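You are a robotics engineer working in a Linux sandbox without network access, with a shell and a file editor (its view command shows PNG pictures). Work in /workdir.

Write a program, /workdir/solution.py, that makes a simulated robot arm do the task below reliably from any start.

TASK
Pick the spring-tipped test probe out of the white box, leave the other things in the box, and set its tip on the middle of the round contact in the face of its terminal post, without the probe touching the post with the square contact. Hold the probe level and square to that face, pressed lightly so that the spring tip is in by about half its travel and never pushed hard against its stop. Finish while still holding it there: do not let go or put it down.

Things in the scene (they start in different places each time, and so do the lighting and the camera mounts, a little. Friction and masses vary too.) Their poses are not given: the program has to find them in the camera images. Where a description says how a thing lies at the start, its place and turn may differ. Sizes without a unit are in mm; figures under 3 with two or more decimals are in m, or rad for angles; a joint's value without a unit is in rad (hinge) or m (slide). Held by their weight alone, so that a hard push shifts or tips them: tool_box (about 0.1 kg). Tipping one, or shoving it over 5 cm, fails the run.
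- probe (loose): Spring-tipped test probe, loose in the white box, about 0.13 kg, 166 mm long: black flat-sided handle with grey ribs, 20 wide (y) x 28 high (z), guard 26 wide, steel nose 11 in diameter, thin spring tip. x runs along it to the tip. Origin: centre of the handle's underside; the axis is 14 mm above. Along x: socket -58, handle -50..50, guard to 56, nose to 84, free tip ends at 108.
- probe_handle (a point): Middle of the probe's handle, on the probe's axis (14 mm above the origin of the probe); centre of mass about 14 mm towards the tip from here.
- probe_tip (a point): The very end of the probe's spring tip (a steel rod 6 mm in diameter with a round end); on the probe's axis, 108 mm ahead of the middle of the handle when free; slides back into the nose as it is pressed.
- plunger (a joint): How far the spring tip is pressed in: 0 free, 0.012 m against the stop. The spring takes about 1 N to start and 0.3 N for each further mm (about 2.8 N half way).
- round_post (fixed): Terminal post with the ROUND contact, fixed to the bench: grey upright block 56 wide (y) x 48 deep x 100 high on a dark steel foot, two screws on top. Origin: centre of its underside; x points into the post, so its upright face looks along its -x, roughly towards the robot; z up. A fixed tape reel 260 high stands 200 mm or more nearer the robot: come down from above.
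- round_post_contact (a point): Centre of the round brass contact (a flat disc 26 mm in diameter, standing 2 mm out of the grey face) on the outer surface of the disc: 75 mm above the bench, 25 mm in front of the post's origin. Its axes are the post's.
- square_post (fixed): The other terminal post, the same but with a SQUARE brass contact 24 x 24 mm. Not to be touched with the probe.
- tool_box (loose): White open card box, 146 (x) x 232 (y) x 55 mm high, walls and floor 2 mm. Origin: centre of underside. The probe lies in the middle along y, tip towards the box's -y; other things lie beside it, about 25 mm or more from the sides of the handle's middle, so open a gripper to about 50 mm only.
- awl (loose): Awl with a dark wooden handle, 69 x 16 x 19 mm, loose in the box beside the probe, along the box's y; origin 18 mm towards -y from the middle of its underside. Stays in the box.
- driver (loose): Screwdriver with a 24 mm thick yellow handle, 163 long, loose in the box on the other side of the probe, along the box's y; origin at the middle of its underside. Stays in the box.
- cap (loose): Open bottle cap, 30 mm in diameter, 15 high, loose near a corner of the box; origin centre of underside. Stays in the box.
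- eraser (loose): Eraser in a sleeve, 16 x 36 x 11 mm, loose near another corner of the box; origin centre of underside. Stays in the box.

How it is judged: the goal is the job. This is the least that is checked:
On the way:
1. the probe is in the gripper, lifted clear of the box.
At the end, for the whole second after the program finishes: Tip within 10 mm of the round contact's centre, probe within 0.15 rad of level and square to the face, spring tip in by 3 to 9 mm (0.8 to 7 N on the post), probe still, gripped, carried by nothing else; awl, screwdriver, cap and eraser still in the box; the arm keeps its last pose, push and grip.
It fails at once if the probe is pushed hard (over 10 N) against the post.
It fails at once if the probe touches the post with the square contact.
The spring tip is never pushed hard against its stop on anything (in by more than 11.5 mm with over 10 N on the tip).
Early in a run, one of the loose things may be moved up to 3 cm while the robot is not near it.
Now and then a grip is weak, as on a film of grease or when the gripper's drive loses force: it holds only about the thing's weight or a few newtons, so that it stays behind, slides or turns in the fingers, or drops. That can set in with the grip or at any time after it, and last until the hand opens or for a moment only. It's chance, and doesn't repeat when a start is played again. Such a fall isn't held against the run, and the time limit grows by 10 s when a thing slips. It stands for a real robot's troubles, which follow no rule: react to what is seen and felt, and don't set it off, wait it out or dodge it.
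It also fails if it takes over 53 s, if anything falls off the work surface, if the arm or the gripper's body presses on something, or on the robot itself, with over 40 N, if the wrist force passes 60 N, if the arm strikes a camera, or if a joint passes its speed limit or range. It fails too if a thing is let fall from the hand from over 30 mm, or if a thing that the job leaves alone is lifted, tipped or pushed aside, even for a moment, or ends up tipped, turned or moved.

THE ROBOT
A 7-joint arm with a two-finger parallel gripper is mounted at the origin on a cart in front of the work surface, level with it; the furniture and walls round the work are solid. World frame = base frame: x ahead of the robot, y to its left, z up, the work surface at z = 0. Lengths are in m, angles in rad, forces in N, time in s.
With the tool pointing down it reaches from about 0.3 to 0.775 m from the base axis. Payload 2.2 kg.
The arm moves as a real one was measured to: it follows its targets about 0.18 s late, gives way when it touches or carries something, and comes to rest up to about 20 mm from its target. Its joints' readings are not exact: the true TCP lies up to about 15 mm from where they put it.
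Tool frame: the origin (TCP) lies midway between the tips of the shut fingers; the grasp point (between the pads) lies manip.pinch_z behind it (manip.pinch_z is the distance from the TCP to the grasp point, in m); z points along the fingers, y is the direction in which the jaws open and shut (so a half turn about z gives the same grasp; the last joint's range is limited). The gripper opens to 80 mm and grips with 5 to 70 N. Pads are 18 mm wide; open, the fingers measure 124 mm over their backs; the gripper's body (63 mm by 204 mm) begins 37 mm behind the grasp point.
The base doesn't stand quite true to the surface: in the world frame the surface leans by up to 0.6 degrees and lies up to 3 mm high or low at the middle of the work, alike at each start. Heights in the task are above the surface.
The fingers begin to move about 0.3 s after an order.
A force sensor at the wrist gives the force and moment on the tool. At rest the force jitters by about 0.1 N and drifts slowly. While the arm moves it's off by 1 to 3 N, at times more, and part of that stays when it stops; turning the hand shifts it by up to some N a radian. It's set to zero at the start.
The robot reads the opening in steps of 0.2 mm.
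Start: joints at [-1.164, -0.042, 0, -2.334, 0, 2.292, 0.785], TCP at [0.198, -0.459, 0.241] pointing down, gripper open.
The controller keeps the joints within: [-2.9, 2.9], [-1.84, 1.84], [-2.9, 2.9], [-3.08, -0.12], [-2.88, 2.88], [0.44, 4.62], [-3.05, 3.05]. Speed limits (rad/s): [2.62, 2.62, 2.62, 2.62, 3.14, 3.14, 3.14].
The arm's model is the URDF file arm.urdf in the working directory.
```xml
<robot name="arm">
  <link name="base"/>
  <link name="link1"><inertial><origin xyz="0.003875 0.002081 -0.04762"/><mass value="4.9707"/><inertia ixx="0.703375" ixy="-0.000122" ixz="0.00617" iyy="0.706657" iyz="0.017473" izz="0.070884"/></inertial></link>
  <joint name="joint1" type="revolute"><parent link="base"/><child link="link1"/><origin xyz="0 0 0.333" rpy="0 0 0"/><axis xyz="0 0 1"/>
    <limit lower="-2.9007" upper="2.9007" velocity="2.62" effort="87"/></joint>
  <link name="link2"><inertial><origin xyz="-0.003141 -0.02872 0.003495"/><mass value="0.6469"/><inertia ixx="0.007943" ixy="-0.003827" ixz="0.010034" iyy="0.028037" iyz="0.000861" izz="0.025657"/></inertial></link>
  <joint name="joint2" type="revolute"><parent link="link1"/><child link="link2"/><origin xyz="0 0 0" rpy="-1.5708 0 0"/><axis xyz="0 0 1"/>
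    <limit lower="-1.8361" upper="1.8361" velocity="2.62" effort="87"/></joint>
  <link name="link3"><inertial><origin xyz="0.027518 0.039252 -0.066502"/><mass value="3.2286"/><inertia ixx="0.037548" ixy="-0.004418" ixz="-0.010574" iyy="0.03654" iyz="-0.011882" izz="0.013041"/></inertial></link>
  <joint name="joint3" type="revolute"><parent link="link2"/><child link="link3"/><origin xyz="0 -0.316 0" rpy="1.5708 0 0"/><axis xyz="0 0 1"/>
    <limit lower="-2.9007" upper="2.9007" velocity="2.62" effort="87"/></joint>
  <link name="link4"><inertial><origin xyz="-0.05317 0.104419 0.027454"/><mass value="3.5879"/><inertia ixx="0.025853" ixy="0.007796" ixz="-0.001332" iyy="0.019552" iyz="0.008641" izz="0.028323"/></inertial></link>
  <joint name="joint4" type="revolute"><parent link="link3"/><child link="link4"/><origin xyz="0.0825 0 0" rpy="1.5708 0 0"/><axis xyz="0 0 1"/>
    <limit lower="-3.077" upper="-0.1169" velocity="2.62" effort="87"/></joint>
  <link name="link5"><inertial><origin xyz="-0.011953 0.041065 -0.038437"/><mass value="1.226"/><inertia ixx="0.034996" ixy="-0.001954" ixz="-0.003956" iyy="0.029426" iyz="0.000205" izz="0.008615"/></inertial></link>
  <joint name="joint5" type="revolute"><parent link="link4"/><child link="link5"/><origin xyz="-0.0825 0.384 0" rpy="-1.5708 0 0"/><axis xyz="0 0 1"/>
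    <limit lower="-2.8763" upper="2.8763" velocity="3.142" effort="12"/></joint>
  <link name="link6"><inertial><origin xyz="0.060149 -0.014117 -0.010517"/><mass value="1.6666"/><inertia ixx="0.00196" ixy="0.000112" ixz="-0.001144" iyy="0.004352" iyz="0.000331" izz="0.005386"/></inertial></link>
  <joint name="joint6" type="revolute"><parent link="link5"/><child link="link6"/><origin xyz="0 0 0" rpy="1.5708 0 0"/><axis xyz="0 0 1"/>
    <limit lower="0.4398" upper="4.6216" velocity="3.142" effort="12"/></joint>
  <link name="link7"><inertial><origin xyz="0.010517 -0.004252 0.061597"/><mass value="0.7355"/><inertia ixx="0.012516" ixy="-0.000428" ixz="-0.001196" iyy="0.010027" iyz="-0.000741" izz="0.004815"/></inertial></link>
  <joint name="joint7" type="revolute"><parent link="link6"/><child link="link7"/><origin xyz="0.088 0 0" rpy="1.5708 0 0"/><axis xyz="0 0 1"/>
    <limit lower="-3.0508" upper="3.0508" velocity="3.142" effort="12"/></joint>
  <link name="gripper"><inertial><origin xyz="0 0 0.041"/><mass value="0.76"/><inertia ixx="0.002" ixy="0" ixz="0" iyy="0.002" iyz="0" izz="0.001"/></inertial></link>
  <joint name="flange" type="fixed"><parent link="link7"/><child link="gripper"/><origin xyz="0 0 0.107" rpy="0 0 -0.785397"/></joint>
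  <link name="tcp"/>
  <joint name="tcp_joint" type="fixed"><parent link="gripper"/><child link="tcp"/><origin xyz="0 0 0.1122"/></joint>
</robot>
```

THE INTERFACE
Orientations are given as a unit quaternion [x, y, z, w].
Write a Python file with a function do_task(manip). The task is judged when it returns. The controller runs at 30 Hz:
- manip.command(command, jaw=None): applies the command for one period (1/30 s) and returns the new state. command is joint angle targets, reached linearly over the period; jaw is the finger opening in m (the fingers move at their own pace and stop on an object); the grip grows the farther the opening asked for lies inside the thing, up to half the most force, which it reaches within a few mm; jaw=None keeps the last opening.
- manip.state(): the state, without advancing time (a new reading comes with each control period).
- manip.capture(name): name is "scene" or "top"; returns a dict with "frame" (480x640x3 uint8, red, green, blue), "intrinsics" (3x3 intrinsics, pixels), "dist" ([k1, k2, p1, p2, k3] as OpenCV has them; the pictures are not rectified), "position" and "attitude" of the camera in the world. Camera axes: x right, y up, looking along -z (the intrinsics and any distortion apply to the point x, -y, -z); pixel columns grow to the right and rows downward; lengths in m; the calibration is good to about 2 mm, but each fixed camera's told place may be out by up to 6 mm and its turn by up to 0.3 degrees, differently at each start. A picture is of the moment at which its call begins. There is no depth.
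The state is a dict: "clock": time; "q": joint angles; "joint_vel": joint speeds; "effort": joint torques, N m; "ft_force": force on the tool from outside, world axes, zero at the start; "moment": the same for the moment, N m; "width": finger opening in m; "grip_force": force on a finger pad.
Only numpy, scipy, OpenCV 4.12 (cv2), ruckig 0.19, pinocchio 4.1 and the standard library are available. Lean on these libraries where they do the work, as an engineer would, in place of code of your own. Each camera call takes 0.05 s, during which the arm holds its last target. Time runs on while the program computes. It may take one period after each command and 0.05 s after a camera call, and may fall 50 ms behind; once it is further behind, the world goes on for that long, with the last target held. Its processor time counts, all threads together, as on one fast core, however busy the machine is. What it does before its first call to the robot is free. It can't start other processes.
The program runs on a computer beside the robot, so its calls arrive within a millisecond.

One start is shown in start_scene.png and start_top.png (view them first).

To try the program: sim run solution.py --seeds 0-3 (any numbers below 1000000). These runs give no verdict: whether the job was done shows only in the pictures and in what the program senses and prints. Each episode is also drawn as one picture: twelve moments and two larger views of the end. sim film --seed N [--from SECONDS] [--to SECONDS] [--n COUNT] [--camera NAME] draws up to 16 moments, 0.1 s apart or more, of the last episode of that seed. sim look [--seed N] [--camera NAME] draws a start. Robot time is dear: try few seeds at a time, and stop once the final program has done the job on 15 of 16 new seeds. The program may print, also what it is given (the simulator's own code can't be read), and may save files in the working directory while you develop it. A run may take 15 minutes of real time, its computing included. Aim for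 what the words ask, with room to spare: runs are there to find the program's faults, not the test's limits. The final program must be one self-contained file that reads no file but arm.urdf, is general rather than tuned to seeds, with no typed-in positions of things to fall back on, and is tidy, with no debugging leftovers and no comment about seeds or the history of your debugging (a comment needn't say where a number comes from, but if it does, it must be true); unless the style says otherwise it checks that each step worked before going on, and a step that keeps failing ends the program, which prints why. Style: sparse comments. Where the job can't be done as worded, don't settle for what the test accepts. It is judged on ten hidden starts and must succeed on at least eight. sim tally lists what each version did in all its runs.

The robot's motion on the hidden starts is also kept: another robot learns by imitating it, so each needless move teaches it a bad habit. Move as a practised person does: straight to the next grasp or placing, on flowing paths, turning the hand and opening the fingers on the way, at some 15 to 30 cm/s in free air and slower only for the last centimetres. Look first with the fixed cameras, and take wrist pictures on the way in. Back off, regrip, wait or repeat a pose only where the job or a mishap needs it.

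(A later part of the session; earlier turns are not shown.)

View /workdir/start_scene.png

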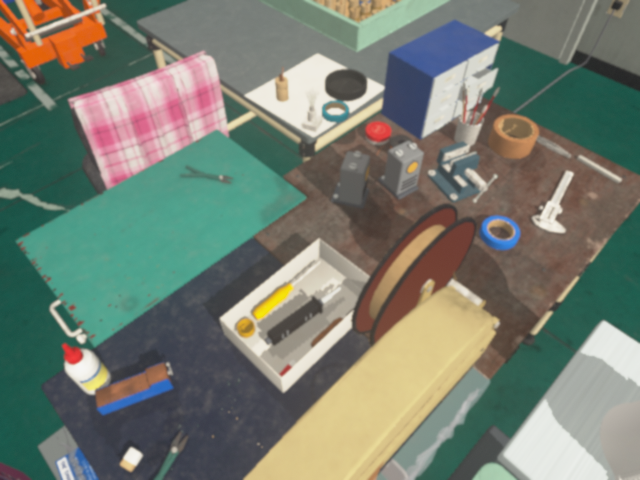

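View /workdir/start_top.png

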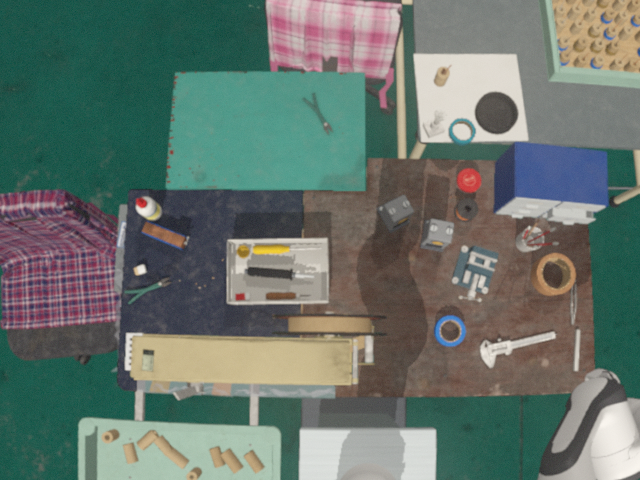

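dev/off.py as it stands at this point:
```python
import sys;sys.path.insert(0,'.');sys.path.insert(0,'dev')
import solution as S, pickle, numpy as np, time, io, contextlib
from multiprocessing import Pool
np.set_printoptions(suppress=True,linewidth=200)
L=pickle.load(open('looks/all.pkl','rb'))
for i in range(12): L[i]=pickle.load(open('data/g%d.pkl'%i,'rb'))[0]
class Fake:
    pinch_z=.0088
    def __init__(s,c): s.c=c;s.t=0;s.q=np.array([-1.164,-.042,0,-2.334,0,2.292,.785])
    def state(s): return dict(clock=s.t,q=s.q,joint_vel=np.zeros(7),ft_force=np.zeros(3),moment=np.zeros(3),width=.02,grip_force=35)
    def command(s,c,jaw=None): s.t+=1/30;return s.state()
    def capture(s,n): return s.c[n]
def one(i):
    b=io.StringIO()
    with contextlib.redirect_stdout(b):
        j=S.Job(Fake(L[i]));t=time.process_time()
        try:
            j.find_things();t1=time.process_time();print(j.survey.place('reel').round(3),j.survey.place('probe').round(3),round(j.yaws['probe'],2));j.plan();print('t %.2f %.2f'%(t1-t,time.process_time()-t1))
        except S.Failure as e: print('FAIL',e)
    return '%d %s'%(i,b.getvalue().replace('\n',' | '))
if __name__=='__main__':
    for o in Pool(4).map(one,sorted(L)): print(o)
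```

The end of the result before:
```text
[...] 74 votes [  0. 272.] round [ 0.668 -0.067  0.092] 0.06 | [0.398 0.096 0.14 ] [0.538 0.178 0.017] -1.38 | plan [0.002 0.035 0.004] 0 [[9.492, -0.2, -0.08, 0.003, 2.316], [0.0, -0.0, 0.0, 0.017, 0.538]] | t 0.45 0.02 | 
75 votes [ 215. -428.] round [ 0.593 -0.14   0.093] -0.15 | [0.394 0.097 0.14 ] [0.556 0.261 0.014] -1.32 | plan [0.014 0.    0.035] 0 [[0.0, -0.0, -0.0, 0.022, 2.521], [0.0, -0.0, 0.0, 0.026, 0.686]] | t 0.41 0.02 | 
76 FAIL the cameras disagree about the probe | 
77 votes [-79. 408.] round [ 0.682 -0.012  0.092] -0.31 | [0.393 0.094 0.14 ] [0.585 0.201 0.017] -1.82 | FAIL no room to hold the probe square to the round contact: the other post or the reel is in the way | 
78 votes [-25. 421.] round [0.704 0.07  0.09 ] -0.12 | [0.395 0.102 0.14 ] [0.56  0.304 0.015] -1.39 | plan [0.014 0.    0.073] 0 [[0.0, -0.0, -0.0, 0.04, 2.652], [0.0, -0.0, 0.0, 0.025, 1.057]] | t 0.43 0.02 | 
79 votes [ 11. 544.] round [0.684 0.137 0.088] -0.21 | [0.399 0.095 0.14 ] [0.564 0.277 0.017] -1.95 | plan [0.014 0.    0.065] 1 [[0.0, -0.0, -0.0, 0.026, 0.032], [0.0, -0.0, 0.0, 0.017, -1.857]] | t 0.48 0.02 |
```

```bash
cd /workdir; cat > dev/feas.py <<'E'
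from off import *
def one(i):
    vs={n:S.View(n,c,lambda:0) for n,c in L[i].items()}
    try: sp=S.spot_posts(vs)
    except S.Failure: return None
    posts=[{n:S.fit_post(v,a[n],b[n]) for n,v in vs.items()} for a,b in (sp,sp[::-1])]
    votes=[sum(S.roundness(vs[n],T) for n,T in p.items()) for p in posts];k=int(np.argmax(votes))
    r,c=S.spot_probe(vs['top']);pr={n:S.fit_probe(v,S.spot_probe(v,r)[0]) for n,v in vs.items()}
    return i,posts[k]['top'],posts[1-k]['top'],S.find_reel(vs['top']),pr['top'],(pr['scene']-pr['top'])[:2,3],(posts[k]['scene']-posts[k]['top'])[:2,3],np.round(votes)
R=[r for r in Pool(4).map(one,sorted(L)) if r];pickle.dump(R,open('log/layouts.pkl','wb'))
for i,A,B,reel,P,d1,d2,v in R:
    g=[]
    for sk in(-.14,-.07,0,.07,.14):
        b=S.placed(A@S.pose(S.CONTACT_AT,sk)@S.pose((.006-.108,0,0)),S.PROBE_SPHERES);g.append((S.reel_gap(reel,b),S.post_gap(B,b)))
    g=np.array(g)*1e3
    print(i,A[:2,3].round(3),S.angles(A)[0].round(2),'reel',reel[:2].round(3),g[:,0].round(),'sq',g[:,1].round(),'***' if g[2].min()<20 else '', (d1*1e3).round(),(d2*1e3).round()) if g[2].min()<30 or abs(d1-d2).max()>.006 else 0
print(len(R))
E
python3 dev/feas.py
```

```text
0 [0.584 0.055] -0.21 reel [0.384 0.1  ] [ 3.  0. -2. -4. -5.] sq [73. 73. 73. 73. 73.] *** [ 5. -5.] [ 4. -2.]
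4 [ 0.685 -0.062] -0.1 reel [0.384 0.098] [101. 101. 102. 105. 109.] sq [26. 21. 16. 11.  6.] *** [4. 0.] [ 7. -1.]
6 [ 0.576 -0.019] -0.21 reel [0.39  0.094] [-10. -13. -16. -18. -13.] sq [101. 101. 101. 101. 101.] *** [4. 4.] [4. 4.]
11 [ 0.683 -0.046] 0.22 reel [0.382 0.098] [109. 115. 121. 129. 137.] sq [-3.  2.  8. 13. 19.] *** [3. 1.] [2. 3.]
21 [0.653 0.002] -0.03 reel [0.396 0.1  ] [53. 52. 51. 51. 53.] sq [30. 24. 18. 12.  6.] *** [ 3. -1.] [  4. -13.]
23 [ 0.596 -0.137] 0.1 reel [0.42  0.096] [109. 119. 127. 135. 142.] sq [67. 67. 67. 67. 67.]  [6. 0.] [-12. -12.]
24 [ 0.593 -0.023] -0.02 reel [0.398 0.102] [-9. -2.  7. 17. 26.] sq [108. 108. 108. 108. 108.] *** [-1.  2.] [-3. -5.]
25 [ 0.617 -0.019] -0.13 reel [0.394 0.094] [23. 21. 19. 18. 19.] sq [60. 60. 60. 60. 58.] *** [-3.  1.] [-5.  3.]
26 [0.565 0.03 ] 0.07 reel [0.398 0.098] [-31. -31. -28. -21. -14.] sq [82. 82. 82. 82. 82.] *** [-2.  1.] [-7.  1.]
27 [ 0.587 -0.11 ] 0.27 reel [0.398 0.096] [110. 119. 126. 134. 140.] sq [163. 163. 163. 163. 163.]  [3. 1.] [-5. -1.]
28 [ 0.614 -0.036] 0.28 reel [0.41  0.094] [41. 51. 61. 70. 80.] sq [102. 102. 102. 103. 103.]  [2. 2.] [-11.  -0.]
29 [ 0.558 -0.017] -0.16 reel [0.376 0.096] [-17. -20. -22. -15.  -6.] sq [128. 128. 128. 128. 128.] *** [-1. -1.] [ 4. -1.]
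30 [ 0.692 -0.031] -0.16 reel [0.392 0.09 ] [101.  98.  96.  95.  95.] sq [  9.   4.  -1.  -6. -11.] *** [-3.  2.] [1. 0.]
32 [0.596 0.   ] -0.22 reel [0.406 0.096] [ -6. -10. -12. -14. -15.] sq [95. 95. 95. 95. 95.] *** [3. 2.] [-8.  0.]
34 [ 0.654 -0.126] 0.04 reel [0.396 0.098] [108. 116. 125. 134. 144.] sq [73. 73. 73. 73. 73.]  [-6.  7.] [-1. -5.]
35 [0.624 0.076] -0.18 reel [0.394 0.102] [32. 29. 26. 25. 24.] sq [65. 65. 65. 65. 65.]  [-1.  3.] [-3.  2.]
37 [ 0.574 -0.048] 0.2 reel [0.404 0.1  ] [44. 51. 59. 66. 74.] sq [102. 102. 102. 102. 102.]  [4. 1.] [-8. -4.]
38 [ 0.595 -0.148] -0.1 reel [0.4   0.102] [ 92. 102. 112. 122. 132.] sq [85. 85. 84. 84. 84.]  [17. -2.] [  1. -16.]
39 [ 0.696 -0.104] -0.2 reel [0.398 0.102] [110. 111. 113. 117. 122.] sq [-29. -23. -17. -13.  -7.] *** [ 4. -2.] [  4. -15.]
41 [ 0.717 -0.047] -0.17 reel [0.4 0.1] [118. 115. 114. 114. 115.] sq [23. 20. 16. 13. 10.] *** [-4.  2.] [ 1. -9.]
42 [ 0.706 -0.103] -0.21 reel [0.398 0.098] [118. 118. 119. 122. 126.] sq [68. 67. 67. 67. 67.]  [-0. -2.] [  4. -13.]
43 [0.652 0.015] -0.22 reel [0.396 0.098] [61. 57. 55. 53. 51.] sq [80. 80. 80. 80. 79.]  [ 5. -3.] [  1. -10.]
44 [ 0.656 -0.104] 0.09 reel [0.406 0.098] [ 93. 102. 111. 121. 130.] sq [26. 29. 33. 36. 40.]  [2. 4.] [-5. -9.]
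45 [ 0.635 -0.126] -0.25 reel [0.406 0.098] [61. 66. 72. 80. 89.] sq [44. 48. 51. 54. 58.]  [2. 5.] [ -9. -11.]
46 [ 0.65  -0.113] -0.27 reel [0.402 0.1  ] [66. 68. 72. 78. 84.] sq [74. 74. 74. 73. 73.]  [ 1. -1.] [-9. -5.]
50 [0.606 0.034] 0.16 reel [0.4 0.1] [ 0.  1.  2.  5. 11.] sq [122. 122. 122. 122. 122.] *** [-0.  3.] [-6. -2.]
51 [0.582 0.022] -0.01 reel [0.41 0.1 ] [-29. -30. -29. -22. -15.] sq [108. 108. 108. 108. 108.] *** [1. 1.] [-12.  -1.]
52 [ 0.682 -0.086] 0.06 reel [0.408 0.098] [ 92.  98. 105. 113. 122.] sq [113. 120. 124. 127. 131.]  [2. 7.] [-2. -8.]
53 [ 0.654 -0.14 ] 0.28 reel [0.398 0.096] [155. 165. 175. 185. 195.] sq [124. 124. 123. 123. 123.]  [3. 1.] [-2. -5.]
54 [ 0.67  -0.069] -0.14 reel [0.418 0.098] [55. 56. 58. 63. 69.] sq [ 0.  8. 15. 22. 29.] *** [ 4. -0.] [-10. -13.]
55 [ 0.578 -0.031] -0.12 reel [0.392 0.094] [-15. -17.  -8.   1.  10.] sq [108. 107. 107. 107. 107.] *** [ 1. -1.] [-4. -1.]
58 [0.607 0.016] -0.3 reel [0.392 0.096] [24. 20. 16. 14. 12.] sq [101. 101. 101. 101. 101.] *** [-4. -1.] [-5. -6.]
61 [ 0.583 -0.05 ] -0.29 reel [0.388 0.098] [ 4. -0. -4. -4.  4.] sq [106. 106. 106. 106. 106.] *** [0. 4.] [1. 1.]
62 [ 0.697 -0.034] -0.19 reel [0.39  0.098] [110. 107. 104. 103. 103.] sq [65. 65. 65. 65. 65.]  [-7.  5.] [-0. -2.]
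63 [ 0.617 -0.024] -0.01 reel [0.392 0.098] [20. 20. 23. 28. 36.] sq [73. 71. 68. 64. 61.]  [1. 5.] [-1. -1.]
64 [0.61  0.009] 0.2 reel [0.4   0.102] [ 5. 11. 19. 28. 38.] sq [58. 58. 58. 55. 51.] *** [-0.  2.] [-7. -2.]
65 [0.704 0.053] -0.2 reel [0.396 0.092] [111. 108. 105. 103. 102.] sq [98. 94. 91. 87. 84.]  [ 6. -4.] [  8. -11.]
66 [ 0.645 -0.14 ] -0.17 reel [0.398 0.1  ] [ 90.  97. 104. 112. 121.] sq [97. 97. 97. 97. 97.]  [2. 4.] [-3. -7.]
67 [ 0.721 -0.058] -0.24 reel [0.404 0.102] [122. 119. 117. 116. 116.] sq [ -4. -11. -17. -23. -28.] *** [ 2. -2.] [-3. -9.]
68 [ 0.546 -0.029] -0.23 reel [0.398 0.098] [-30. -26. -19. -12.  -4.] sq [136. 136. 136. 136. 136.] *** [-11.   0.] [-19.  -2.]
70 [0.663 0.017] 0.04 reel [0.414 0.098] [43. 43. 43. 44. 46.] sq [54. 50. 47. 44. 40.]  [ 4. -3.] [ 1. -9.]
71 [ 0.7   -0.039] 0.27 reel [0.394 0.096] [114. 120. 127. 135. 143.] sq [ 16.   6.  -3. -11. -17.] *** [1. 1.] [-1. -0.]
73 [ 0.632 -0.016] 0.21 reel [0.398 0.1  ] [37. 44. 52. 61. 71.] sq [29. 25. 22. 18. 15.]  [ 3. -0.] [-6. -2.]
74 [ 0.671 -0.066] 0.06 reel [0.4   0.096] [ 78.  83.  89.  96. 104.] sq [-8. -3.  2.  7. 12.] *** [-2. -3.] [-2. -7.]
75 [ 0.596 -0.14 ] -0.16 reel [0.396 0.096] [ 69.  78.  88.  98. 108.] sq [123. 123. 122. 122. 122.]  [ 3. -3.] [  4. -16.]
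76 [0.597 0.024] 0.28 reel [0.41  0.094] [-13.  -5.   3.  12.  21.] sq [139. 139. 139. 140. 140.] *** [ 1. -6.] [-16.  -5.]
77 [ 0.684 -0.012] -0.3 reel [0.394 0.094] [99. 95. 92. 89. 87.] sq [-24. -28. -33. -34. -31.] *** [ 1. -2.] [ 0. -5.]
71
```

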